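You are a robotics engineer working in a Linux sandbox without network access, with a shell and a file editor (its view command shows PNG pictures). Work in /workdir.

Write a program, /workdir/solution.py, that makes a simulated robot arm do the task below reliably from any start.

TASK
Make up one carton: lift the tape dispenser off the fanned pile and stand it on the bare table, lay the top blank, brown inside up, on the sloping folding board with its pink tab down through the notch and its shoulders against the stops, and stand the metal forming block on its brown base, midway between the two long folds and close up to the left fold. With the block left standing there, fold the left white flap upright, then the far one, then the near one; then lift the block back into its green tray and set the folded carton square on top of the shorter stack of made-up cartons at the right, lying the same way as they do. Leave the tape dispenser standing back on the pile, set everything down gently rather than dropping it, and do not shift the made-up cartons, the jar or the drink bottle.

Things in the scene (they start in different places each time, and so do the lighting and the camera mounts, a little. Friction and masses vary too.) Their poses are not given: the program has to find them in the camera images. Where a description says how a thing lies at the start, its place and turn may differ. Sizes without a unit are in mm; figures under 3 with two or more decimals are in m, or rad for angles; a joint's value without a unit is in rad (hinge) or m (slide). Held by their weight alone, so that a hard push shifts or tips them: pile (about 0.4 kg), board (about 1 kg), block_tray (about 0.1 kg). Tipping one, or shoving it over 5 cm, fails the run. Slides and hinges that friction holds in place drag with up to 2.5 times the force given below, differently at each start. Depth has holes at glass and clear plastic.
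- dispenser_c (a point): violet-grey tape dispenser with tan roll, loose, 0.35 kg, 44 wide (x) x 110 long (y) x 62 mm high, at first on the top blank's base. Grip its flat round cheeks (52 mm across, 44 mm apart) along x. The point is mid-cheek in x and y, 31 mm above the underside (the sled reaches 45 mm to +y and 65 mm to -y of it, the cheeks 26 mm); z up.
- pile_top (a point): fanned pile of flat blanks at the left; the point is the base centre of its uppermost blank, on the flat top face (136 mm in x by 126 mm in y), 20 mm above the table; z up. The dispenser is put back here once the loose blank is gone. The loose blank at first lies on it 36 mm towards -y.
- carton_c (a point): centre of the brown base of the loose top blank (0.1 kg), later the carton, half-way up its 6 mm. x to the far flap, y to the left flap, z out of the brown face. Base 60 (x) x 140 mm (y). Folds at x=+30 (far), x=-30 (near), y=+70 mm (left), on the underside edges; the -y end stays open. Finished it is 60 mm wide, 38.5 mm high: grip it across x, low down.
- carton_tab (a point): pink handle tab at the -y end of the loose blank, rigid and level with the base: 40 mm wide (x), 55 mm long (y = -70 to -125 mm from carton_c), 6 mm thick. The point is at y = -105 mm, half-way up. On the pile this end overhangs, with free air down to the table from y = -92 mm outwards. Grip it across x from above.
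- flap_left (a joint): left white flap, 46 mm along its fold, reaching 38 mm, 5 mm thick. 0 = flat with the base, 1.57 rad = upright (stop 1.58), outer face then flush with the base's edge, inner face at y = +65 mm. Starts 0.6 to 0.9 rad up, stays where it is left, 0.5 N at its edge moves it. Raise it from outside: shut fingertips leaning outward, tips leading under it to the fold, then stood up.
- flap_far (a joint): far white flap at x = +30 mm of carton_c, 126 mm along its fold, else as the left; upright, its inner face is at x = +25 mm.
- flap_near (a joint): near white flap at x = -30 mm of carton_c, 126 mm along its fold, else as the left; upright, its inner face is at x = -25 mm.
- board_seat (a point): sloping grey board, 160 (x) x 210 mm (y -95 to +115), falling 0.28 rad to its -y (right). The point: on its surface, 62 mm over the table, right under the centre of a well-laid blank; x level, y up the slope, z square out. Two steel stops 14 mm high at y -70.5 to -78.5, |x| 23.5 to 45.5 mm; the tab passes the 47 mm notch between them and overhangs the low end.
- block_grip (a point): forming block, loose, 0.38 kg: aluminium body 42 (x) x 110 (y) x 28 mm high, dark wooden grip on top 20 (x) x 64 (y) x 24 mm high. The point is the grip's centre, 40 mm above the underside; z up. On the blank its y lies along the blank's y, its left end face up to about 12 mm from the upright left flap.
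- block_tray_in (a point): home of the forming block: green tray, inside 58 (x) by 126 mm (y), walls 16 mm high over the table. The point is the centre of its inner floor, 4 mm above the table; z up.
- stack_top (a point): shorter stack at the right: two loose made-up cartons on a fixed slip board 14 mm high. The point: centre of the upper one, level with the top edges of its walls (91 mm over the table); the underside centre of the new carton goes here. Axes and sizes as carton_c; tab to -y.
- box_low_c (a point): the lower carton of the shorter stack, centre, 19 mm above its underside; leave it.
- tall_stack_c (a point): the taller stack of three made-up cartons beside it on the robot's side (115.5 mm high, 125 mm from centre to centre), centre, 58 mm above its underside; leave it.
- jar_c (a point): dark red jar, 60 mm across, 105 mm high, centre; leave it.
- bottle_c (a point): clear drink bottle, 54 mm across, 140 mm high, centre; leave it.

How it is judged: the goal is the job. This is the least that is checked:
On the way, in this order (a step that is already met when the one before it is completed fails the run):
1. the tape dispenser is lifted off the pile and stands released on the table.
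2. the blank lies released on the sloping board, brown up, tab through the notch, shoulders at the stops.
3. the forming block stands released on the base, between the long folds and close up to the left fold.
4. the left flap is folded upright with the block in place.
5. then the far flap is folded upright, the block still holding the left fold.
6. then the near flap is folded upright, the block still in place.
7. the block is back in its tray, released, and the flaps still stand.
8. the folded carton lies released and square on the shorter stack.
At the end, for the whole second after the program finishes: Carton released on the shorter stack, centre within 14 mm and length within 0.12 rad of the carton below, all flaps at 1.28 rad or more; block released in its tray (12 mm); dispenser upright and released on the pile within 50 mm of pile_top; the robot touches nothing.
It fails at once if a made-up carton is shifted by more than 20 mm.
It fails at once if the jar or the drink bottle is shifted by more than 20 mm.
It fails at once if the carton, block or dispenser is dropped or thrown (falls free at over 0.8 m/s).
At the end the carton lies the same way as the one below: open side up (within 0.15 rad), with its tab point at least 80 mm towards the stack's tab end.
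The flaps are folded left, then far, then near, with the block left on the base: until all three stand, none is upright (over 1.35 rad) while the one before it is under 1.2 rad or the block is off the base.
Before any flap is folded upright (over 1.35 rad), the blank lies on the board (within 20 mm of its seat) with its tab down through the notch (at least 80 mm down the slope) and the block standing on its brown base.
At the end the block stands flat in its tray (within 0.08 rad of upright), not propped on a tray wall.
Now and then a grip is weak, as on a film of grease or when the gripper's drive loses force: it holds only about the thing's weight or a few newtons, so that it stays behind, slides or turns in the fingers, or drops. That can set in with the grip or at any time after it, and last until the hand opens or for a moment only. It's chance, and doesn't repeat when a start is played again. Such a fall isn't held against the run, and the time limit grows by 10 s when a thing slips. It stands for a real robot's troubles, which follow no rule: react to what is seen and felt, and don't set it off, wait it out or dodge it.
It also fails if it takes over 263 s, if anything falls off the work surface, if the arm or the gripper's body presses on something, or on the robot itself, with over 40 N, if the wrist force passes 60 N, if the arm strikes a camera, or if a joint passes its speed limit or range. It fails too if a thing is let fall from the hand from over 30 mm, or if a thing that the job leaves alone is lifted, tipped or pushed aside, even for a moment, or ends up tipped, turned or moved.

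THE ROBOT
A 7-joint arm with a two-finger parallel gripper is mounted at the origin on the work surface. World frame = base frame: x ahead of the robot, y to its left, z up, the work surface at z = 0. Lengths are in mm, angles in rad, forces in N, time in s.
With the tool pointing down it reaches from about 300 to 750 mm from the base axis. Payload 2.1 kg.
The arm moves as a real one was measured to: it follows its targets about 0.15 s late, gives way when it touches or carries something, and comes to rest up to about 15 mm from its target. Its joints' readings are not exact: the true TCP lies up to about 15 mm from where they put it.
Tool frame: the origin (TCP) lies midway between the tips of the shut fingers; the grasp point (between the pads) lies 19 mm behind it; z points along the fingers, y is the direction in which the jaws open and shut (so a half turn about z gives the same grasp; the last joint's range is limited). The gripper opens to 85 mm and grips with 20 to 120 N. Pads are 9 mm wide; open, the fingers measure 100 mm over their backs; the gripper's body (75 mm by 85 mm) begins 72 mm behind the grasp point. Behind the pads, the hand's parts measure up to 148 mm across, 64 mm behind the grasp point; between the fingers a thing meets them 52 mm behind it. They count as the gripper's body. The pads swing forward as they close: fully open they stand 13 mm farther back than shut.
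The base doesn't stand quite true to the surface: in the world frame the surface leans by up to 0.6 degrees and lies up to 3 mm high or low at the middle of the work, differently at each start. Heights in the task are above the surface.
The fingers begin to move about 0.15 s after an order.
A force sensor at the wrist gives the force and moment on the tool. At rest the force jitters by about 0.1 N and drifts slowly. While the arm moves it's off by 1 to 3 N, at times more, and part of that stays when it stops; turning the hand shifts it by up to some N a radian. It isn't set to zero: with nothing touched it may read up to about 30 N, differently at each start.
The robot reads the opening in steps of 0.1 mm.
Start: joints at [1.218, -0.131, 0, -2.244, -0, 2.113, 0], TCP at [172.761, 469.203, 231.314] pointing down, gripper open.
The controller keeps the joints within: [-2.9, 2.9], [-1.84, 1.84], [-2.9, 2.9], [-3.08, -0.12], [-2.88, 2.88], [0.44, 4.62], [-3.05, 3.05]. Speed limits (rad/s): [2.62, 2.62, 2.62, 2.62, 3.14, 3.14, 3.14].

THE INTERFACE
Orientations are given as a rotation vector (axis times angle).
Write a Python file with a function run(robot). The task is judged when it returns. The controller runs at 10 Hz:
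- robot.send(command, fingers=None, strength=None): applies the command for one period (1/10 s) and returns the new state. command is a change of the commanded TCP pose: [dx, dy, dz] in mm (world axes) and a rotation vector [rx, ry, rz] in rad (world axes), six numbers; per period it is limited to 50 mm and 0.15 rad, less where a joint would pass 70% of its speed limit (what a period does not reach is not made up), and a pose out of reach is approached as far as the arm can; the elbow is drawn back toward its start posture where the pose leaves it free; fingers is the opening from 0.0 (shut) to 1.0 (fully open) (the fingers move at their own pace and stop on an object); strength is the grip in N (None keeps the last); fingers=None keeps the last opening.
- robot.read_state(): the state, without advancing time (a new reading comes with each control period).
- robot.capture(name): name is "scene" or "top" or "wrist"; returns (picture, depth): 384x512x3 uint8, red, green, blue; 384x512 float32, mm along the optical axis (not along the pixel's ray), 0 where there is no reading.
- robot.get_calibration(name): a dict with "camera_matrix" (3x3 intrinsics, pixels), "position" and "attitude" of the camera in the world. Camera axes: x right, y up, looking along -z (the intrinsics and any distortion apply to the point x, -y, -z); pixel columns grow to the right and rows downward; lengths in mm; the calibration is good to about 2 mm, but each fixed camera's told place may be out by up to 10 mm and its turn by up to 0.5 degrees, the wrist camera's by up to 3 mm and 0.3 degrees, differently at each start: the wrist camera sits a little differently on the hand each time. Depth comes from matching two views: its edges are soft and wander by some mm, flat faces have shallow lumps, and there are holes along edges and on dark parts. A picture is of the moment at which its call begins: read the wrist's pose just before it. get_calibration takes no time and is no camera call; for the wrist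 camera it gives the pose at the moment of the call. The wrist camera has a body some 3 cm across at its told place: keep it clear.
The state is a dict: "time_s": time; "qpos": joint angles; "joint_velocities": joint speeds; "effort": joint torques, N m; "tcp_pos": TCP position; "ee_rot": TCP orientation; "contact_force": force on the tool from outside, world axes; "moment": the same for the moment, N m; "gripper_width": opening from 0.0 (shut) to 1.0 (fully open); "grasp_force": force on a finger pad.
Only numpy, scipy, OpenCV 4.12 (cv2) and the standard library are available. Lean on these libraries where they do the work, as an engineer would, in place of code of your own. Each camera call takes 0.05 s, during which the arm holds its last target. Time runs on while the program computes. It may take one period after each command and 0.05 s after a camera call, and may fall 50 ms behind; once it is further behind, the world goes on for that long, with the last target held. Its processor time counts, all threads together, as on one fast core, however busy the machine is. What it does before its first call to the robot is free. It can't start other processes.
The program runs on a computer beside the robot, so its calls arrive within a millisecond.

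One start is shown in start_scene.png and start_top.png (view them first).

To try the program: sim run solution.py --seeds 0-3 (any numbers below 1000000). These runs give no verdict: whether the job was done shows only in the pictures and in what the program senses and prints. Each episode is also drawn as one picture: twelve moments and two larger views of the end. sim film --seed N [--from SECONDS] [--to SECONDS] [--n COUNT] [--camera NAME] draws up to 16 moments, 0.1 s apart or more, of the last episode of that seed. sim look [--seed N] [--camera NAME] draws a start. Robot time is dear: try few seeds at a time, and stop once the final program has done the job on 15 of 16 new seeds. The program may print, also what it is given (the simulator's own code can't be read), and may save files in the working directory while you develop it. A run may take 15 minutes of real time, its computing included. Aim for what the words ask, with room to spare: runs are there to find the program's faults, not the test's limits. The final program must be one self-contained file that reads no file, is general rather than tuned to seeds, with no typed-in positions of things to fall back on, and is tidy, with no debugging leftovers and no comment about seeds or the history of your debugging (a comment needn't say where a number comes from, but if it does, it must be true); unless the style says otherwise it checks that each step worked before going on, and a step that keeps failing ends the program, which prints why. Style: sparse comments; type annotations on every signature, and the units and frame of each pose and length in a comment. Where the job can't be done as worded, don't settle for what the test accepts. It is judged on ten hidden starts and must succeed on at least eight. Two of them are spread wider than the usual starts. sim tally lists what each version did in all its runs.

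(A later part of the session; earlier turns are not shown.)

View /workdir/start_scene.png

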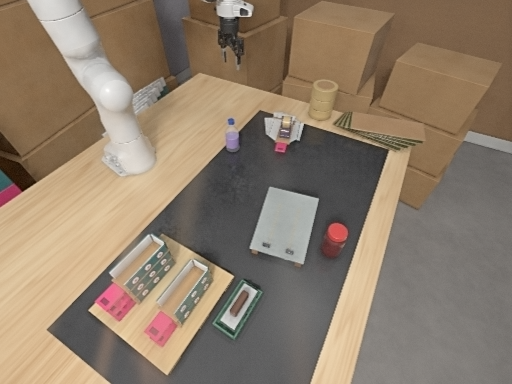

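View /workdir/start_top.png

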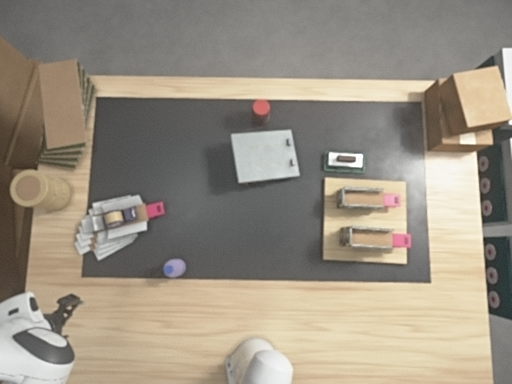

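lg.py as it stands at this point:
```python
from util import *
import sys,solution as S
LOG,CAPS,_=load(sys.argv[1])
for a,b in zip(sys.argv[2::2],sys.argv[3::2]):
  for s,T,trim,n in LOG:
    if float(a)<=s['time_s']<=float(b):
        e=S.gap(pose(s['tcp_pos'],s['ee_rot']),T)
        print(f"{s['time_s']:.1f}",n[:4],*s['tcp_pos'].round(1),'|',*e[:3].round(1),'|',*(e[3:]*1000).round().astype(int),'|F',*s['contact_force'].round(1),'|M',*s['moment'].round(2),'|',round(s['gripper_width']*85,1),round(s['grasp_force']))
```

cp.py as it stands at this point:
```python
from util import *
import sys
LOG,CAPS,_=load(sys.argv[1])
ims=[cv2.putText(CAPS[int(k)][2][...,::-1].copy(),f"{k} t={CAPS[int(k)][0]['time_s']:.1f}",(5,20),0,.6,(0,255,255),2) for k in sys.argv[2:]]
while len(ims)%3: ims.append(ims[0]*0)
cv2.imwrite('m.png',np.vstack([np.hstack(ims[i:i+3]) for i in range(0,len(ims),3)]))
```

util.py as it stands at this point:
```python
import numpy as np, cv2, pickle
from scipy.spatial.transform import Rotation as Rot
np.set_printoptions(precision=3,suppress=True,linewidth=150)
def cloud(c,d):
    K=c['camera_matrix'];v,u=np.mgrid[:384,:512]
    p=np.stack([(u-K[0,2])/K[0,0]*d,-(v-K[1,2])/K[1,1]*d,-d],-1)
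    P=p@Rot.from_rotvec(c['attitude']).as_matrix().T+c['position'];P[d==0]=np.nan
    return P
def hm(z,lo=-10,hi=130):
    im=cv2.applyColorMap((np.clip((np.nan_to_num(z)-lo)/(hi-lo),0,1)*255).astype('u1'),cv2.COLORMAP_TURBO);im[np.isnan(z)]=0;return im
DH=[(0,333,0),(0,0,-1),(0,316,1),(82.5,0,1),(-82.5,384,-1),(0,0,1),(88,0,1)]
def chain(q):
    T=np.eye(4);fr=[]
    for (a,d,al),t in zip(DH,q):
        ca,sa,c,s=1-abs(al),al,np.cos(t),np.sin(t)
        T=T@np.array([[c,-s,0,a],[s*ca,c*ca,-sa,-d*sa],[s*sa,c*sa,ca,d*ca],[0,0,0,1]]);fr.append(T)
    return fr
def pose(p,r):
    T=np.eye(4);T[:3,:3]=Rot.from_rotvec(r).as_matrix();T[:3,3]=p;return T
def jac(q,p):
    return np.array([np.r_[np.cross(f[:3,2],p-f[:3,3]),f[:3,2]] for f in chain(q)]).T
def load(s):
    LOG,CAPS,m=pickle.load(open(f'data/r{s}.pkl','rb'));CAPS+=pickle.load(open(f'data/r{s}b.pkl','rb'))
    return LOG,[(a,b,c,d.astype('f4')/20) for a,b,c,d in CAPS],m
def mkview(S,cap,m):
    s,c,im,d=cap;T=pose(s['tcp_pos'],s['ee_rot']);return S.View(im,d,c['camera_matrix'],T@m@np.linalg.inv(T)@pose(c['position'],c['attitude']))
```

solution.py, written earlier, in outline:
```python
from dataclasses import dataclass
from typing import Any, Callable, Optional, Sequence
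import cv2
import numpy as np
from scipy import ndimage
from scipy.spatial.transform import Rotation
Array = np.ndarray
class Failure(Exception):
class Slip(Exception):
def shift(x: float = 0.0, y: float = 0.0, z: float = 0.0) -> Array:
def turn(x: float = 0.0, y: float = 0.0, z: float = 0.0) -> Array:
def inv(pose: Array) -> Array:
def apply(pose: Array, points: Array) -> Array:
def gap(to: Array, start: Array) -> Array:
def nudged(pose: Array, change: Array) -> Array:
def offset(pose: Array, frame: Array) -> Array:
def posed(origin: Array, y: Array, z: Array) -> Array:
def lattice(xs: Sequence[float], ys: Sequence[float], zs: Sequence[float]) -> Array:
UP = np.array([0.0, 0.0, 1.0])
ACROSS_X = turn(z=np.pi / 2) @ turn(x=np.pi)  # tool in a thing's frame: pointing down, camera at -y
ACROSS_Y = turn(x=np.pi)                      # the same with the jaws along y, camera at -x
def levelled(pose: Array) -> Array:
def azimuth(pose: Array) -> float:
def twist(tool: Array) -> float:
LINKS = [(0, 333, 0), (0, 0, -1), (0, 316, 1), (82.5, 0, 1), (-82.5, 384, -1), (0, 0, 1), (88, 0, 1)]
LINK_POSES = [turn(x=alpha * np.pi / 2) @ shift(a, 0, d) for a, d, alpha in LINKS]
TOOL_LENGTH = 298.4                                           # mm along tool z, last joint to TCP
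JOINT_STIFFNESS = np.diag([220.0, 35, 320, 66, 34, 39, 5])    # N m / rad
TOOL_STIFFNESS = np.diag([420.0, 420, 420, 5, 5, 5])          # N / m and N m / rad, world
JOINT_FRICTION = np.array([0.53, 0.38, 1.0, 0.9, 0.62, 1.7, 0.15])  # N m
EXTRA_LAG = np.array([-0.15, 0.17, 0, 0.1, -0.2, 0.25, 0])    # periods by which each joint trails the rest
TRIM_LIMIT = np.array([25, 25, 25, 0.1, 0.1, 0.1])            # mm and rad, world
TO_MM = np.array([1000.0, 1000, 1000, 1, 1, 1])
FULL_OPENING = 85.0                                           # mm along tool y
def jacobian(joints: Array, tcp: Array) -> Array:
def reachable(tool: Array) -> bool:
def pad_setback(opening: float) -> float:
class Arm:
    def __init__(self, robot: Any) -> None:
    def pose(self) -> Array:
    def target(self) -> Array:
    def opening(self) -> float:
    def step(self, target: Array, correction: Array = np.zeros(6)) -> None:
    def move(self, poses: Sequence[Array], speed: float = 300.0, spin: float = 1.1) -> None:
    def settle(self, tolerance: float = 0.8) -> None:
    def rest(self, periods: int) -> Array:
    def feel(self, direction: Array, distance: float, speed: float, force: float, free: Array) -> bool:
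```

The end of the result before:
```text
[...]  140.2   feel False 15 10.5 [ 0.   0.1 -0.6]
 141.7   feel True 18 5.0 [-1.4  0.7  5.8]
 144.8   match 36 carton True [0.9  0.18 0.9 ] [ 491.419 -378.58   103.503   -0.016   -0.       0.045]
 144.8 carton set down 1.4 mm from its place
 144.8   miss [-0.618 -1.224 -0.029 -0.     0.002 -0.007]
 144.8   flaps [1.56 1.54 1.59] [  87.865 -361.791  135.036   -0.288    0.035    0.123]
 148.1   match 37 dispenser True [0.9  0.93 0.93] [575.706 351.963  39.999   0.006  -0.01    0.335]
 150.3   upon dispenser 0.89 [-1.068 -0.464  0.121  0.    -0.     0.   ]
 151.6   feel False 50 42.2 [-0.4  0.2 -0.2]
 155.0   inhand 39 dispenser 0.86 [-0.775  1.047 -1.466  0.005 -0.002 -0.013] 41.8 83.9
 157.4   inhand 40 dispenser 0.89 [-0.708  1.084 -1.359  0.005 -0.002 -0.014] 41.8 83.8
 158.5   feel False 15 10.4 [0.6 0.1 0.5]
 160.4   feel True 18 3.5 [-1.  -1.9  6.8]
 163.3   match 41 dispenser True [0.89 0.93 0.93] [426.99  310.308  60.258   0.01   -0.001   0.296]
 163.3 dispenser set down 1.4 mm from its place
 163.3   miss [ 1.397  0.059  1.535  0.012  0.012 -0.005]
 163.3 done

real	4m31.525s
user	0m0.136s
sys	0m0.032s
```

```bash
cd /workdir; sed -n '10,42p;66,85p' data/r3.txt; echo; sed -n '10,48p' data/r5.txt; python3 lg.py 1 67.6 72 | cut -c1-120;  python3 cp.py 1 7 9 11 12 15 16 21 22 31 34 36 25;sim film --seed 1 --from 68 --to 71 --n 12 --camera wrist
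```

View /workdir/m.png

```text
  18.4 dispenser set down 2.8 mm from its place
  18.4   miss [ 2.777  0.006  4.719  0.015 -0.006  0.021]
  20.2   match 7 board True [0.79 0.71 0.71] [503.92   39.233  67.471   0.274  -0.02    0.12 ]
  22.0   match 8 carton True [0.71 0.99 0.99] [489.083 270.847  29.319   0.003  -0.033   0.054]
  22.0   flaps [0.74 0.78 0.84] [ 10.594 212.833 -99.551  -0.273  -0.005  -0.061]
  23.6   upon carton 0.39 [-0.  0. -0. -0.  0.  0.]
  24.9   feel False 50 41.8 [ 0.   0.4 -0.1]
  27.2   inhand 10 carton 0.66 [ 0.233  0.601 -1.635 -0.071  0.012  0.058] 35.4 69.8
  30.6   inhand 11 carton 0.99 [ 0.075 -1.291 -1.138 -0.189  0.019  0.032] 35.2 72.8
  30.6   upon board 0.0 [ 0. -0.  0. -0. -0. -0.]
  32.1   feel True 20 12.2 [-1.  -0.3  5.2]
  32.9   feel False 6 3.8 [ 1.4 -0.  -4.3]
  36.1   match 12 carton True [0. 1. 1.] [508.774  35.035  77.683   0.177  -0.032   0.133]
  36.1   upon board 0.54 [ 0. -0.  0. -0. -0. -0.]
  38.2   upon carton 0.99 [-3.688  0.6   -0.77   0.     0.    -0.005]
  39.5   feel False 50 42.1 [0.  0.3 0.3]
  42.4   inhand 14 carton 0.95 [ 0.078  0.983  0.965 -0.075  0.006 -0.   ] 35.5 69.9
  44.8   inhand 15 carton 0.95 [-0.041  1.085  0.932 -0.071  0.003  0.006] 35.5 69.9
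  44.8   upon board 0.02 [ 0. -0.  0. -0. -0. -0.]
  46.0   feel True 20 12.3 [-2.5 -0.8  7.5]
  46.8   feel False 6 5.9 [ 2.  -0.1 -5.2]
  50.0   match 16 carton True [0.02 1.   1.  ] [509.865  33.792  77.443   0.177  -0.029   0.117]
  50.0   upon board 0.58 [-1.072 -4.666  1.329  0.     0.    -0.002]
  52.4   upon carton 1.0 [-3.622  0.545 -0.745  0.     0.    -0.005]
  53.7   feel False 50 42.2 [0.5 0.  0.3]
  56.6   inhand 18 carton 0.98 [ 0.056  0.451  1.253 -0.073  0.006 -0.004] 35.5 69.9
  57.8   inhand 19 carton 0.98 [-0.056  0.549  1.259 -0.068  0.002  0.001] 35.5 69.9
  57.8   upon board 0.05 [ 0. -0. -0.  0.  0. -0.]
  59.0   feel False 20 17.3 [-1.  -0.3  0.6]
  61.1   feel True 18 0.3 [-3.9 -1.7  2.9]
  61.9   feel False 6 3.0 [ 0.5  3.2 -2.5]
  65.1   match 20 carton True [0.05 1.   1.  ] [505.676  33.216  70.214   0.272  -0.022   0.131]
  65.1   upon board 0.4 [ 0. -0. -0.  0.  0. -0.]
 106.3   feel False 12 5.3 [ 0.2 -0.   0.2]
 112.8   match 28 block True [1.   0.99 0.99] [505.883   2.516 110.795   0.271  -0.027   0.162]
 112.8   flaps [1.57 1.57 0.8 ] [  1.893 -24.588   7.479  -0.006   0.004   0.036]
 112.8 far flap at 1.57 rad
 116.1   feel False 12 5.9 [-0.2  0.4  0.1]
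 123.0   match 29 block True [1. 1. 1.] [508.664   3.027 110.874   0.27   -0.029   0.132]
 123.0   flaps [1.57 1.57 1.57] [  4.492 -24.352   7.214  -0.008  -0.001   0.006]
 123.0 near flap at 1.57 rad
 125.5   match 30 block True [1.   0.97 0.97] [508.336   7.825 112.833   0.274  -0.023   0.133]
 127.0   upon block 0.98 [-0.379 -1.201 -0.248  0.     0.    -0.001]
 128.3   feel False 50 42.2 [ 0.2 -0.  -0.2]
 130.2   inhand 32 block 0.94 [ 0.339  0.247 -0.353 -0.001  0.003 -0.004] 16.6 69.6
 133.3   inhand 33 block 0.95 [ 0.44   0.441 -0.516 -0.     0.005 -0.006] 16.6 69.6
 134.5   feel False 20 14.5 [0.3 0.4 0.3]
 136.7   feel True 18 5.3 [-2.   0.3  7.5]
 139.6   match 34 block True [0.95 1.   1.  ] [ 578.603 -142.548   50.637   -0.005   -0.03    -0.034]
 139.6 block set down 1.4 mm from its place
 139.6   miss [ 1.234  0.621  0.268  0.002 -0.008  0.008]
 141.3   match 35 shorter stack True [1.   0.33 1.  ] [ 513.734 -387.933   61.232   -0.012   -0.021   -0.02 ]
 143.4   match 36 carton True [1.   0.72 0.69] [509.925  13.71   69.546   0.271  -0.017   0.113]

  19.0 dispenser set down 0.9 mm from its place
  19.0   miss [ 0.532 -0.68   0.418  0.01  -0.019  0.047]
  20.8   match 7 board True [0.75 0.72 0.71] [601.886  92.615  69.393   0.279  -0.01    0.107]
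  23.0   match 8 carton True [0.71 1.   1.  ] [449.756 437.898  33.423   0.015  -0.016  -0.137]
  23.0   flaps [0.73 0.89 0.89] [-116.131  336.349 -130.542   -0.265   -0.026   -0.241]
  24.5   upon carton 1.0 [-4.481 -0.735 -0.316 -0.    -0.    -0.006]
  25.8   feel False 50 42.2 [ 0.3 -0.3  0.4]
  28.1   inhand 10 carton 0.98 [-0.093 -0.239 -0.658 -0.068  0.002  0.006] 35.5 69.9
  32.5   inhand 11 carton 0.99 [-0.3   -0.145 -0.566 -0.071  0.004  0.008] 35.5 69.9
  32.5   upon board 0.02 [-0.  0.  0. -0.  0.  0.]
  33.8   feel True 20 14.4 [-1.3 -0.4  5.2]
  34.6   feel False 6 6.2 [ 0.5  0.2 -2.6]
  37.8   match 12 carton True [0.02 1.   1.  ] [606.582  86.464  77.417   0.177  -0.024   0.114]
  37.8   upon board 0.7 [-1.053 -0.889 -0.402 -0.     0.    -0.001]
  39.9   upon carton 0.99 [-3.477  0.575 -0.719  0.     0.    -0.004]
  41.2   feel False 50 42.2 [-0.   0.3  0.1]
  44.1   inhand 14 carton 0.98 [-0.244  0.603  0.066 -0.068  0.012  0.004] 35.6 69.9
  46.5   inhand 15 carton 0.98 [-0.287  0.638  0.089 -0.064  0.005  0.004] 35.6 69.9
  46.5   upon board 0.02 [0. 0. 0. 0. 0. 0.]
  47.7   feel False 20 15.3 [-1.5 -0.3  0.8]
  50.1   feel True 18 2.6 [-3.9 -0.3  2.4]
  50.9   feel False 6 4.0 [ 0.1  2.7 -2. ]
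  54.1   match 16 carton True [0.02 1.   1.  ] [604.799  89.314  71.213   0.277  -0.011   0.118]
  54.1   upon board 0.42 [0. 0. 0. 0. 0. 0.]
  54.1 carton set down 4.0 mm from its place
  54.1   miss [ 3.652 -1.574  0.077 -0.001  0.     0.012]
  54.1   flaps [0.73 0.89 0.88] [ 3.652 -2.074  3.077 -0.001  0.     0.012]
  55.5   match 17 block True [0.42 0.99 0.99] [ 639.673 -116.015   50.198   -0.002   -0.023    0.172]
  57.1   upon block 0.97 [-0.746 -1.339 -0.235 -0.     0.    -0.002]
  58.3   feel False 50 42.2 [-0.2  0.1 -0.2]
  60.2   inhand 19 block 0.94 [ 0.351  0.809 -0.499 -0.002  0.005 -0.006] 16.7 70.2
  64.1   inhand 20 block 0.93 [ 0.443  0.842 -0.491 -0.002  0.007 -0.009] 16.7 70.2
  64.1   upon carton 0.99 [-0.267  0.061 -0.008 -0.    -0.     0.002]
  65.6   feel False 30 25.0 [-0.3 -0.  -0.1]
  67.2   feel True 18 5.2 [-1.5 -2.   6.8]
  70.1   match 21 block True [0.99 0.99 0.99] [604.708  82.566 114.348   0.28   -0.015   0.127]
  70.1   upon carton 0.94 [ 1.251  0.443  0.155 -0.    -0.     0.   ]
  70.1 block set down 0.7 mm from its place
  70.1   miss [-0.689 -0.193  0.186  0.003 -0.004  0.008]
67.6 look 414.9 9.3 189.3 | -3.9 -0.0 0.6 | -2 2 2 |F 1.3 -5.0 -2.7 |M -0.46 0.07 -0.05 | 85.0 0
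67.8 rais 414.9 9.2 189.2 | -3.9 -0.1 0.5 | -3 3 2 |F 1.4 -5.0 -2.6 |M -0.45 0.07 -0.05 | 85.0 0
67.8 move 414.8 9.1 189.2 | -4.0 -0.2 0.5 | -3 3 2 |F 1.8 -4.9 -2.7 |M -0.45 0.05 -0.06 | 79.1 0
68.0 move 415.4 8.7 188.6 | -3.9 -2.0 0.2 | 1 0 -1 |F 1.4 -5.7 -2.3 |M -0.48 0.07 -0.06 | 64.2 0
68.0 move 417.4 9.9 187.1 | -3.2 -5.2 -0.5 | 12 -7 -6 |F 1.3 -6.0 -2.2 |M -0.54 0.09 -0.06 | 49.3 0
68.2 move 420.2 16.7 186.2 | -3.3 -7.2 0.2 | 29 -12 -9 |F 2.1 -6.9 -1.7 |M -0.49 0.07 -0.06 | 34.4 0
68.2 move 422.9 29.3 184.0 | -4.3 -6.4 0.1 | 41 -15 -10 |F 1.9 -5.8 -2.1 |M -0.39 0.08 -0.06 | 19.4 0
68.3 move 426.1 44.9 181.4 | -5.3 -4.0 -0.1 | 46 -15 -8 |F 1.3 -4.8 -2.2 |M -0.25 0.08 -0.05 | 4.5 0
68.5 move 431.1 60.7 179.8 | -4.6 -1.3 0.7 | 47 -17 -6 |F 1.8 -3.6 -2.1 |M -0.1 0.06 -0.05 | 0.0 0
68.5 move 437.0 75.2 177.0 | -2.6 1.1 0.2 | 48 -25 -4 |F 1.1 -3.4 -1.1 |M -0.01 0.03 -0.05 | 0.0 0
68.7 move 438.8 87.3 173.2 | -3.7 4.0 -2.0 | 47 -18 0 |F 0.7 -2.0 -2.0 |M 0.14 0.06 -0.05 | 0.0 0
68.8 move 439.4 93.1 171.4 | -4.7 4.7 -2.8 | 34 -3 1 |F 1.7 -2.7 -1.4 |M 0.2 0.02 -0.05 | 0.0 0
68.8 move 441.9 93.3 170.8 | -2.9 2.9 -3.1 | 19 2 0 |F 1.4 -3.3 -1.3 |M 0.18 -0.01 -0.04 | 0.0 0
69.0 move 443.9 90.9 170.5 | -0.9 0.4 -3.3 | 6 4 -1 |F 1.7 -3.8 -1.7 |M 0.14 -0.02 -0.04 | 0.0 0
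69.0 move 444.8 88.7 170.1 | -0.1 -2.2 -2.8 | -2 2 -2 |F 1.4 -4.1 -1.7 |M 0.14 -0.0 -0.05 | 0.0 0
69.2 move 445.2 87.7 169.3 | 0.2 -3.9 -0.8 | -6 0 -2 |F 1.7 -4.0 -1.1 |M 0.13 -0.02 -0.04 | 0.0 0
69.2 move 444.9 89.0 166.1 | -0.3 -4.2 1.7 | -8 -2 -1 |F 1.6 -3.7 -1.0 |M 0.14 -0.0 -0.05 | 0.0 0
69.3 move 444.4 91.7 160.1 | -1.1 -3.5 3.3 | -7 -4 0 |F 0.5 -4.1 -0.6 |M 0.16 0.01 -0.04 | 0.0 0
69.5 move 444.1 94.9 152.1 | -1.7 -2.7 3.8 | -7 -4 1 |F 1.5 -4.1 -1.3 |M 0.17 0.01 -0.05 | 0.0 0
69.5 move 444.2 97.9 143.1 | -1.9 -2.0 3.4 | -5 -3 2 |F 1.0 -3.4 -1.4 |M 0.17 0.01 -0.05 | 0.0 0
69.7 move 444.7 100.5 134.5 | -1.7 -1.7 2.8 | -4 -2 2 |F 1.5 -3.4 -1.4 |M 0.17 0.0 -0.05 | 0.0 0
69.8 move 445.3 102.6 126.9 | -1.4 -1.4 2.0 | -3 -1 2 |F 1.7 -3.6 -1.7 |M 0.17 -0.01 -0.05 | 0.0 0
69.8 move 445.7 104.2 121.2 | -1.1 -1.1 0.8 | -2 0 2 |F 1.6 -3.0 -2.2 |M 0.18 -0.01 -0.05 | 0.0 0
70.0 move 446.2 105.4 118.5 | -0.8 -0.4 -0.0 | -1 0 2 |F 0.6 -2.1 1.8 |M 0.42 0.42 -0.14 | -0.0 2
70.0 sett 446.2 106.0 118.5 | -0.8 0.1 0.5 | -2 -1 2 |F 1.7 -3.4 -1.3 |M 0.18 -0.0 -0.05 | 0.0 0
70.2 sett 446.4 105.6 118.5 | -0.6 -0.3 0.6 | -1 -1 1 |F 1.5 -3.1 -1.0 |M 0.36 0.09 -0.08 | 0.0 0
70.2 sett 446.4 105.7 118.6 | -0.6 -0.3 0.6 | -1 -1 1 |F 1.4 -3.3 -0.9 |M 0.27 0.08 -0.06 | 0.0 0
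70.3 rais 446.4 105.6 118.6 | -0.6 -0.3 0.6 | -1 -1 1 |F 1.3 -3.4 -1.1 |M 0.3 0.09 -0.07 | 0.0 0
70.5 feel 446.4 105.7 118.6 | -0.6 -0.3 0.7 | 0 -1 1 |F 1.5 -3.3 -1.1 |M 0.27 0.07 -0.06 | 0.0 0
70.5 feel 446.5 105.8 118.4 | -0.6 -0.9 3.4 | -1 -2 1 |F 1.5 -3.6 -0.1 |M 0.15 0.09 -0.07 | 0.0 1
70.7 feel 446.7 106.8 117.5 | -0.5 -0.7 5.3 | -1 -3 1 |F 0.9 -2.8 1.3 |M 0.3 0.23 -0.1 | -0.0 1
70.8 feel 446.9 108.9 115.7 | -0.4 0.6 6.4 | 0 -5 1 |F 1.2 -1.9 2.1 |M 0.55 0.27 -0.1 | -0.0 2
70.8 move 447.2 111.5 113.1 | -0.2 2.4 6.7 | 3 -6 1 |F 0.7 -0.4 2.6 |M 0.86 0.29 -0.11 | -0.0 3
71.0 move 447.5 113.5 110.6 | 0.1 4.6 4.3 | 6 -6 4 |F 0.5 0.6 3.0 |M 1.26 0.39 -0.13 | -0.0 3
71.0 move 447.8 114.0 109.7 | 0.4 5.7 3.6 | 7 -7 4 |F -0.7 2.6 3.9 |M 1.69 0.68 -0.2 | -0.0 4
71.2 move 448.2 113.7 109.8 | 0.9 6.6 4.0 | 7 -8 3 |F -1.4 4.5 3.7 |M 2.39 0.91 -0.23 | -0.0 5
71.2 move 448.6 113.4 109.9 | 1.5 8.0 4.5 | 8 -9 2 |F -2.1 6.4 4.6 |M 2.8 1.05 -0.27 | -0.0 6
71.3 move 449.3 113.1 110.0 | 2.2 9.5 5.0 | 8 -10 1 |F -2.7 8.4 6.5 |M 3.32 1.22 -0.3 | -0.0 7
71.5 move 449.7 113.0 110.0 | 2.8 11.0 5.0 | 11 -11 -5 |F -3.1 9.9 8.4 |M 3.58 1.39 -0.31 | -0.0 8
71.5 move 449.8 112.8 109.9 | 3.0 12.3 4.6 | 13 -8 -11 |F -3.3 11.6 9.3 |M 4.03 1.47 -0.34 | -0.0 9
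71.7 move 450.6 112.2 110.0 | 4.0 13.1 3.8 | 13 -7 -12 |F -2.0 11.4 9.6 |M 3.99 1.21 -0.29 | -0.0 9
71.8 move 452.3 108.2 110.0 | 5.8 10.3 2.8 | 7 -9 -11 |F -0.7 10.3 9.3 |M 3.8 0.79 -0.2 | -0.0 9
71.8 move 453.9 103.2 110.0 | 7.5 6.7 1.9 | 2 -10 -9 |F 0.7 9.8 8.9 |M 3.7 0.45 -0.13 | -0.0 8
72.0 move 454.7 99.1 110.1 | 8.3 4.0 1.0 | -3 -11 -7 |F 1.7 9.6 7.6 |M 3.65 0.14 -0.08 | -0.0 8
picture: /workdir/pics/part_3_1.png
```

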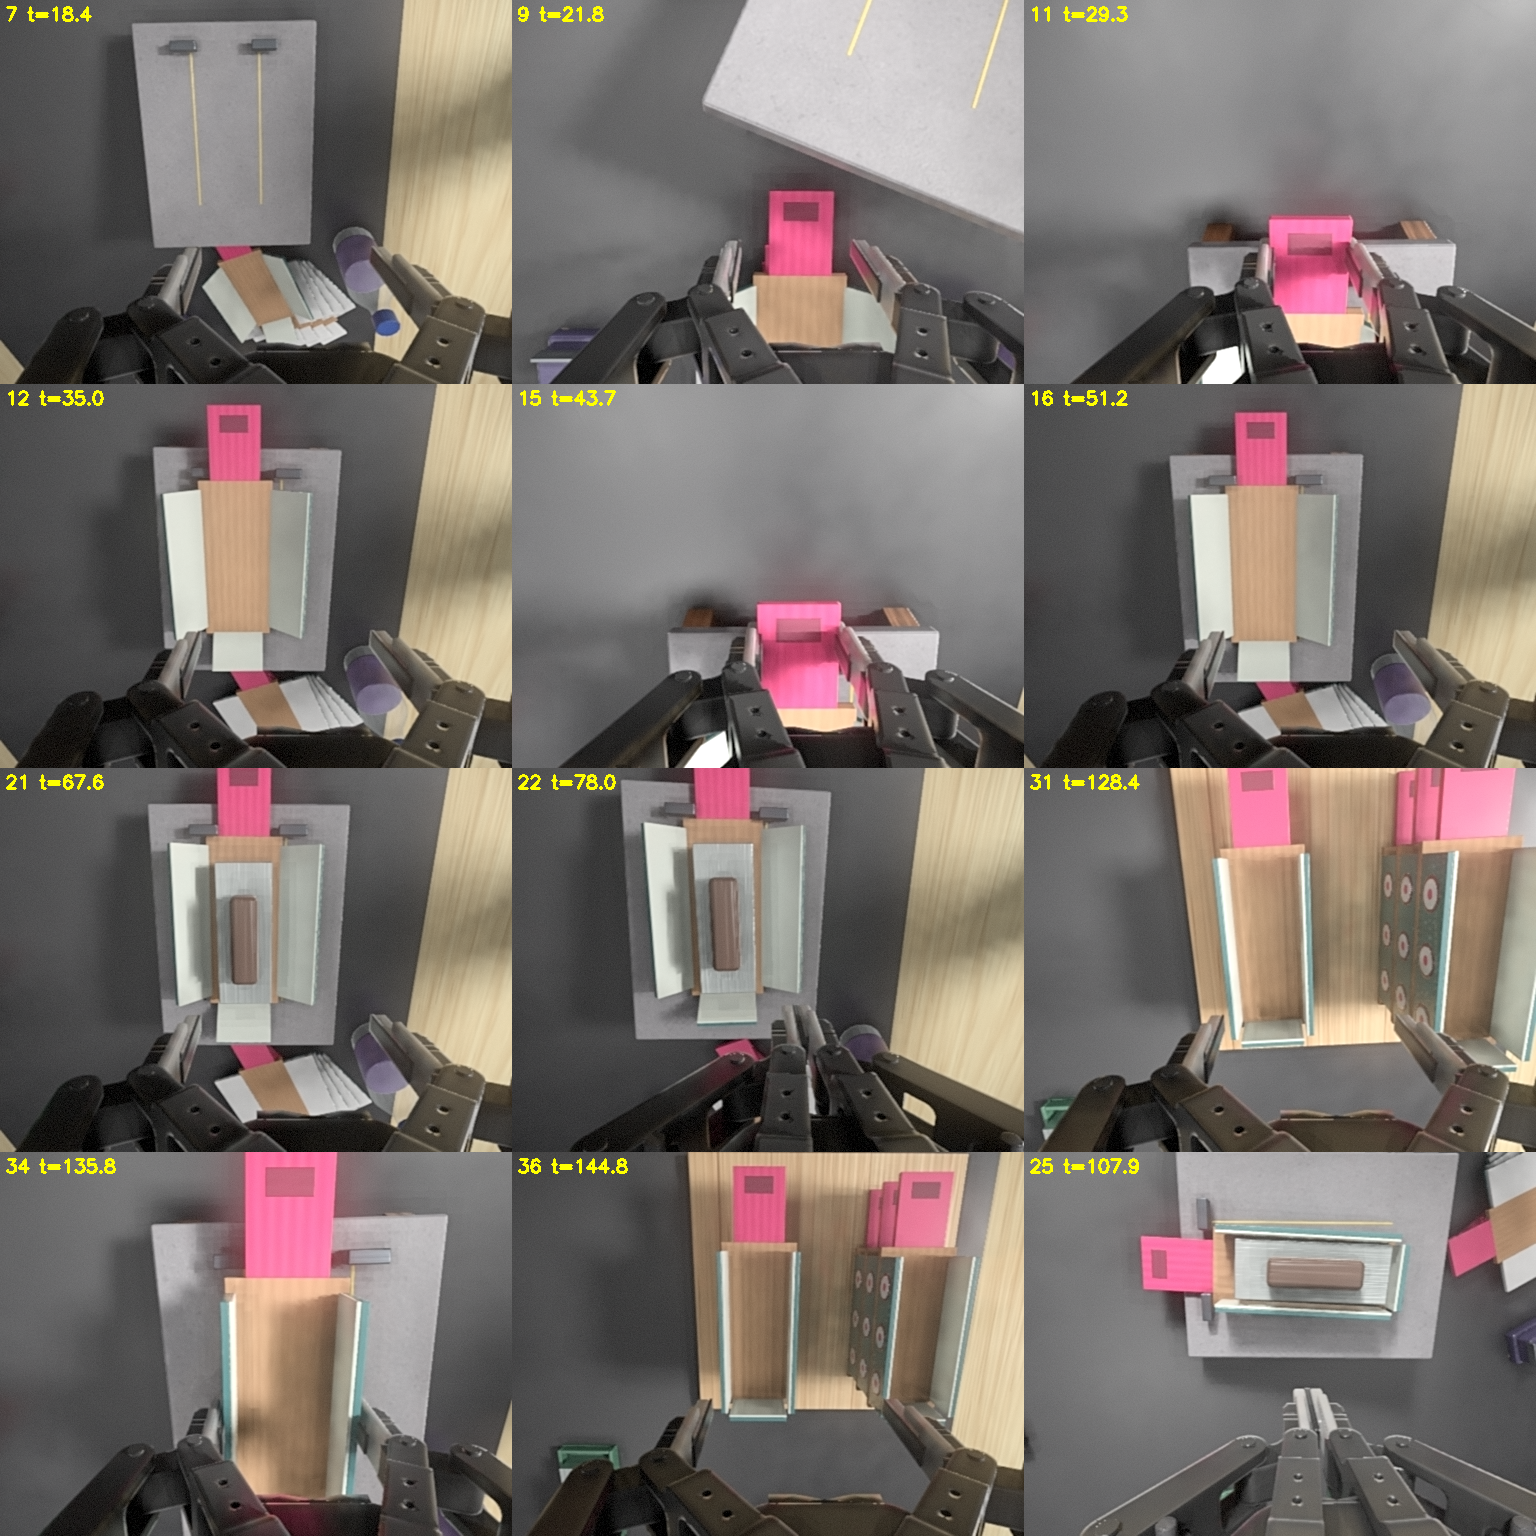

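```bash
cd /workdir; cat > cal.py <<'E'
from util import *
import solution as S,re,sys
from scipy.optimize import least_squares
def fk(q):
    T=chain(q)[-1].copy();T[:3,3]+=298.426*T[:3,2];return T
def solve(obs,planes,sig=.02):
    names=sorted({o[0] for o in obs})
    def res(x,show=False):
        C=S.shift(*x[7:10])@S.turn(*x[10:13]);r=[x[:7]/sig,x[7:10]/1.,x[10:13]/.003,x[13:16]/[.006,.006,2]]
        for n in names:
            P=[fk(q+x[:7])@C@T for m,q,T in obs if m==n];G=np.array([S.gap(p,P[0]) for p in P]);G-=G.mean(0);r.append((G/[.4,.4,.4,.008,.012,.004]).ravel())
            if show: print(n,np.abs(G).max(0))
        for q,pts in planes:
            p=S.apply(fk(q+x[:7])@C,pts);r.append((p[:,2]-(p[:,:2]-[520,0])@x[13:15]-x[15])/.4)
        if show: print('planes',np.std(r[-len(planes):])*.4)
        return np.concatenate(r)
    res(np.zeros(16),1);x=least_squares(res,np.zeros(16),x_scale='jac').x;print(x[:7],x[7:10],x[10:13],x[13:]);res(x,1);print()
def tp(v,T):
    c=np.nanmean(v.points[abs(v.height)<3],0)[:2]+np.array([[100,0],[-50,87],[-50,-87]]);return S.apply(S.inv(T),np.c_[c,c@v.table[:2]+v.table[2]])
log,caps=pickle.load(open('data/p1.pkl','rb'));m=S.shift(-1.188,1.263,-.305);obs=[];pl=[]
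G={'blank':(S.carton_shape([.85,.62,.83]),pose([578,282,37],[0,0,-.227]),(1,2,10)),'board':(S.BOARD,pose([514,-50,73],[.28,-.02,-.04]),(3,4,8,9)),'stack':(S.made_up_shape(),pose([525,-351,66],[0,0,.135]),(6,7))}
for k,c in enumerate(caps):
    v=mkview(S,c,m);T=pose(c[0]['tcp_pos'],c[0]['ee_rot']);pl.append((c[0]['qpos'],tp(v,T)))
    for n,(sh,g,ks) in G.items():
        if k in ks: obs.append((n,c[0]['qpos'],S.inv(T)@S.fit(v,sh,g)[0]))
solve(obs,pl)
for seed,G in ((1,{'blank':(S.carton_shape([.7,.83,.72]),pose([438,270,31],[0,0,.3]),(2,3,8,9)),'board':(S.BOARD,pose([437.5,13,70],[.273,-.029,-.078]),(7,12,16,21)),'block':(S.BLOCK,pose([713,-133,53],[0,0,.037]),(17,18)),'block2':(S.BLOCK,pose([443,-14,115],[.27,-.03,-.13]),(25,26,27))}),
  (5,{'blank':(S.carton_shape([.73,.89,.89]),pose([450,438,33],[0,0,-.137]),(2,3,8,9)),'board':(S.BOARD,pose([602,92,69],[.279,-.01,.107]),(7,12,16,21)),'block':(S.BLOCK,pose([640,-116,50],[0,0,.17]),(17,18))})):
  _,caps,m=load(seed);obs=[];pl=[]
  for k,c in enumerate(caps):
    if k==1: continue
    v=mkview(S,c,m);T=pose(c[0]['tcp_pos'],c[0]['ee_rot'])
    if (abs(v.height)<3).mean()>.3 and c[0]['grasp_force']<5 and k<30: pl.append((c[0]['qpos'],tp(v,T)))
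    for n,(sh,g,ks) in G.items():
        if k in ks: obs.append((n,c[0]['qpos'],S.inv(T)@S.fit(v,sh,g)[0]))
  solve(obs,pl)
E
python3 cal.py; python3 lg.py 1 23.8 28.5 | cut -c1-120; python3 cp.py 3 8 9 10 36 37 38
```

View /workdir/m.png

```text
blank [1.543 2.068 0.625 0.005 0.005 0.007]
board [1.323 2.685 0.064 0.004 0.004 0.002]
stack [0.19  0.345 0.06  0.001 0.001 0.   ]
planes 1.9132015769701156
[ 0.001  0.011  0.001 -0.008  0.013  0.003  0.026] [-0.888 -0.139  0.679] [ 0.003 -0.001  0.001] [0.002 0.005 2.987]
blank [0.221 0.117 0.224 0.002 0.003 0.007]
board [0.224 0.517 0.279 0.    0.001 0.003]
stack [0.062 0.042 0.009 0.    0.001 0.   ]
planes 0.10030296333555687

blank [3.863 2.029 0.413 0.003 0.006 0.003]
block [0.954 1.004 0.13  0.    0.006 0.004]
block2 [0.769 2.981 1.19  0.004 0.005 0.003]
board [1.734 3.251 2.571 0.01  0.045 0.02 ]
planes 1.548208998580563
[ 0.003  0.011  0.013  0.004  0.01  -0.01   0.034] [-0.559 -0.141  0.569] [-0.    -0.001  0.001] [-0.007 -0.001  3.163]
blank [0.544 0.276 0.211 0.005 0.005 0.003]
block [0.011 0.528 0.136 0.001 0.005 0.004]
block2 [0.102 0.107 0.249 0.003 0.005 0.002]
board [0.99  2.736 2.603 0.007 0.045 0.02 ]
planes 0.23340460837214053

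blank [3.472 0.854 0.534 0.004 0.003 0.005]
block [0.194 0.828 0.138 0.001 0.007 0.006]
board [2.318 2.075 3.669 0.003 0.057 0.017]
planes 2.2292618532535102
[-0.     0.013  0.004 -0.004  0.012  0.003  0.031] [-0.41  -0.06  -0.544] [-0.001 -0.001  0.001] [ 0.     0.008 -1.593]
blank [0.071 0.226 0.171 0.004 0.003 0.005]
block [0.249 0.194 0.063 0.    0.006 0.006]
board [1.8   1.618 3.9   0.002 0.057 0.017]
planes 0.11883082296634882

23.9 pick 467.7 164.8 15.9 | 1.6 1.0 1.7 | 1 -5 2 |F 0.5 -3.0 2.3 |M -0.2 0.5 -0.05 | 35.4 69
23.9 move 467.7 164.8 15.9 | 1.6 1.0 1.7 | 1 -5 2 |F 0.3 -2.7 2.1 |M -0.18 0.54 -0.05 | 35.4 69
24.1 move 468.5 165.1 16.4 | 2.4 1.3 1.6 | 1 -6 2 |F 1.6 -2.5 -2.5 |M 0.07 0.14 0.01 | 35.3 70
24.1 move 469.2 164.7 17.5 | 3.2 1.0 1.2 | -1 -5 2 |F 1.7 -2.2 -2.4 |M 0.14 0.11 -0.01 | 35.3 70
24.2 move 469.5 164.0 19.7 | 3.5 0.3 0.3 | -4 -4 0 |F 2.2 -2.4 -2.2 |M 0.13 0.05 -0.02 | 35.3 70
24.4 move 469.5 163.4 23.2 | 3.5 -0.3 -0.4 | -7 -3 -1 |F 2.0 -3.1 -2.7 |M 0.08 0.05 -0.02 | 35.3 70
24.4 move 469.5 163.0 27.6 | 3.5 -0.7 -0.7 | -8 -3 -4 |F 2.2 -2.7 -2.6 |M 0.04 0.04 -0.03 | 35.3 70
24.6 move 469.4 162.9 32.2 | 3.5 -0.9 -0.7 | -9 -3 -6 |F 2.3 -2.6 -3.2 |M 0.03 0.03 -0.04 | 35.3 70
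24.6 move 469.3 162.9 36.8 | 3.5 -0.8 -0.8 | -9 -2 -7 |F 2.1 -2.0 -3.2 |M 0.04 0.03 -0.04 | 35.3 70
24.8 move 469.2 162.9 41.0 | 3.4 -0.8 -0.9 | -9 -2 -7 |F 2.6 -2.1 -3.5 |M 0.03 0.02 -0.03 | 35.3 70
24.9 move 469.1 163.0 44.8 | 3.4 -0.7 -0.8 | -8 -1 -7 |F 2.3 -2.6 -2.5 |M 0.03 0.02 -0.04 | 35.3 70
24.9 move 468.7 163.1 47.5 | 3.0 -0.6 -0.4 | -7 0 -6 |F 2.4 -2.3 -2.9 |M 0.03 0.02 -0.04 | 35.3 70
25.1 move 467.9 163.2 48.8 | 2.2 -0.5 -0.2 | -5 0 -5 |F 2.1 -2.5 -2.7 |M 0.03 0.02 -0.04 | 35.3 70
25.1 pick 466.7 163.0 48.8 | 1.0 -0.6 -0.5 | -5 2 -4 |F 2.3 -2.4 -2.7 |M 0.04 0.03 -0.03 | 35.3 70
25.2 pick 465.8 162.8 48.4 | 0.1 -0.8 -0.9 | -5 4 -3 |F 2.1 -2.4 -2.8 |M 0.03 0.03 -0.04 | 35.3 70
25.4 pick 465.7 162.8 48.3 | -0.0 -0.8 -1.0 | -5 4 -3 |F 2.2 -2.4 -2.8 |M 0.03 0.01 -0.04 | 35.3 70
25.5 move 465.6 162.9 48.3 | -0.1 -0.8 -0.9 | -4 4 -3 |F 2.2 -2.4 -2.9 |M 0.03 0.02 -0.04 | 35.3 70
25.6 move 465.8 163.1 48.7 | 0.1 -0.6 -2.2 | -4 4 -3 |F 2.1 -2.4 -3.1 |M 0.02 0.04 -0.03 | 35.3 70
25.7 move 466.3 163.4 51.1 | 0.6 -0.3 -5.0 | -2 2 -2 |F 2.7 -2.6 -3.7 |M 0.03 0.02 -0.04 | 35.3 70
25.8 move 466.7 163.2 57.6 | 1.0 -0.4 -8.7 | -2 1 -1 |F 1.5 -2.5 -4.2 |M 0.03 0.05 -0.04 | 35.3 70
25.9 move 468.2 163.2 70.2 | 2.5 -0.4 -9.7 | -2 -1 -1 |F 2.8 -1.9 -4.2 |M 0.02 0.0 -0.03 | 35.2 71
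26.0 move 469.4 163.1 86.8 | 3.8 -0.3 -8.2 | -4 -2 -1 |F 2.0 -1.9 -2.6 |M 0.05 -0.01 -0.04 | 35.2 71
26.1 move 468.4 162.0 103.5 | 3.3 1.9 -4.7 | -6 -4 2 |F 3.1 -1.9 -2.5 |M 0.04 0.02 -0.04 | 35.2 70
26.2 move 466.2 158.4 117.2 | 2.2 7.0 -0.5 | -12 -4 9 |F 2.3 -0.6 -2.0 |M 0.13 0.09 -0.03 | 35.2 70
26.3 move 464.4 147.7 123.7 | 2.6 12.1 1.4 | -14 -7 21 |F 2.3 -0.8 -1.9 |M 0.19 0.0 -0.02 | 35.2 70
26.4 move 460.4 126.5 123.4 | 1.6 11.6 -0.4 | -19 0 29 |F 1.5 -2.2 -3.3 |M 0.03 0.03 -0.03 | 35.2 70
26.5 move 457.4 101.1 121.2 | 1.8 8.9 -2.6 | -21 5 33 |F 2.6 -2.7 -4.3 |M -0.1 -0.01 -0.04 | 35.2 70
26.6 move 454.3 75.8 119.7 | 1.8 6.4 -4.1 | -21 7 34 |F 2.2 -2.8 -4.0 |M -0.18 -0.03 -0.04 | 35.2 70
26.7 move 450.5 52.5 119.5 | 1.2 5.8 -4.3 | -20 8 35 |F 1.1 -3.6 -3.4 |M -0.21 -0.02 -0.04 | 35.2 70
26.8 move 446.3 30.3 119.9 | 0.3 6.4 -3.9 | -20 8 35 |F 1.3 -4.0 -2.7 |M -0.24 -0.01 -0.05 | 35.2 70
26.9 move 442.2 7.9 120.3 | -0.6 6.8 -3.5 | -19 7 35 |F 1.0 -3.3 -1.5 |M -0.29 0.01 -0.04 | 35.2 70
27.0 move 438.7 -15.0 120.4 | -1.0 6.7 -3.4 | -19 4 35 |F 1.8 -3.7 -2.3 |M -0.34 0.03 -0.05 | 35.2 70
27.1 move 435.6 -38.1 120.3 | -0.8 6.3 -3.5 | -20 -1 33 |F 1.1 -4.8 -3.0 |M -0.41 0.04 -0.05 | 35.2 70
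27.2 move 432.5 -60.2 119.6 | -1.1 4.5 -2.4 | -20 -7 29 |F 2.0 -5.3 -2.8 |M -0.53 0.05 -0.07 | 35.2 70
27.3 move 428.4 -77.4 117.8 | -3.0 2.4 0.9 | -15 -12 22 |F 1.3 -6.2 -2.4 |M -0.6 0.09 -0.07 | 35.2 70
27.4 move 423.8 -86.8 112.2 | -6.6 0.6 5.4 | -2 -10 14 |F 0.9 -6.1 -2.5 |M -0.62 0.18 -0.05 | 35.2 70
27.5 move 421.9 -89.0 101.7 | -8.1 0.9 8.6 | 6 -8 7 |F 1.1 -5.5 -2.3 |M -0.53 0.11 -0.06 | 35.2 70
27.6 move 421.5 -88.5 87.0 | -8.6 1.5 8.4 | 8 -6 3 |F 1.7 -4.9 -3.4 |M -0.55 0.13 -0.06 | 35.2 70
27.7 move 421.6 -87.4 71.6 | -8.4 2.6 5.0 | 5 -1 2 |F 1.6 -5.0 -3.7 |M -0.54 0.11 -0.06 | 35.2 70
27.8 move 421.4 -86.4 58.8 | -8.6 3.5 -0.2 | 0 3 2 |F 0.9 -5.3 -4.1 |M -0.44 0.07 -0.07 | 35.2 70
27.9 move 421.6 -85.8 51.6 | -8.5 4.1 -4.0 | -3 6 2 |F 1.1 -4.7 -4.1 |M -0.39 0.15 -0.0 | 35.2 70
28.0 sett 423.0 -86.0 50.5 | -7.1 3.9 -4.2 | -3 5 3 |F 1.1 -5.0 -3.4 |M -0.41 0.17 0.01 | 35.2 70
28.1 sett 425.9 -87.5 52.3 | -4.1 2.4 -2.4 | -4 0 1 |F 1.6 -4.6 -3.0 |M -0.42 0.15 -0.0 | 35.2 70
28.2 sett 428.4 -89.1 53.9 | -1.6 0.8 -0.8 | -5 -5 -1 |F 1.4 -4.7 -3.1 |M -0.45 0.14 -0.02 | 35.2 70
28.3 sett 429.4 -89.8 54.5 | -0.6 0.1 -0.2 | -5 -7 -3 |F 1.1 -4.9 -3.4 |M -0.43 0.19 -0.01 | 35.2 70
28.4 sett 430.4 -89.6 56.1 | 0.4 0.4 1.3 | 0 -5 -3 |F 1.0 -5.0 -3.8 |M -0.49 0.17 -0.03 | 35.2 70
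28.5 sett 432.1 -89.4 59.1 | 2.0 0.6 4.4 | 9 0 -3 |F 2.2 -5.0 -3.0 |M -0.53 0.08 -0.06 | 35.2 70
```

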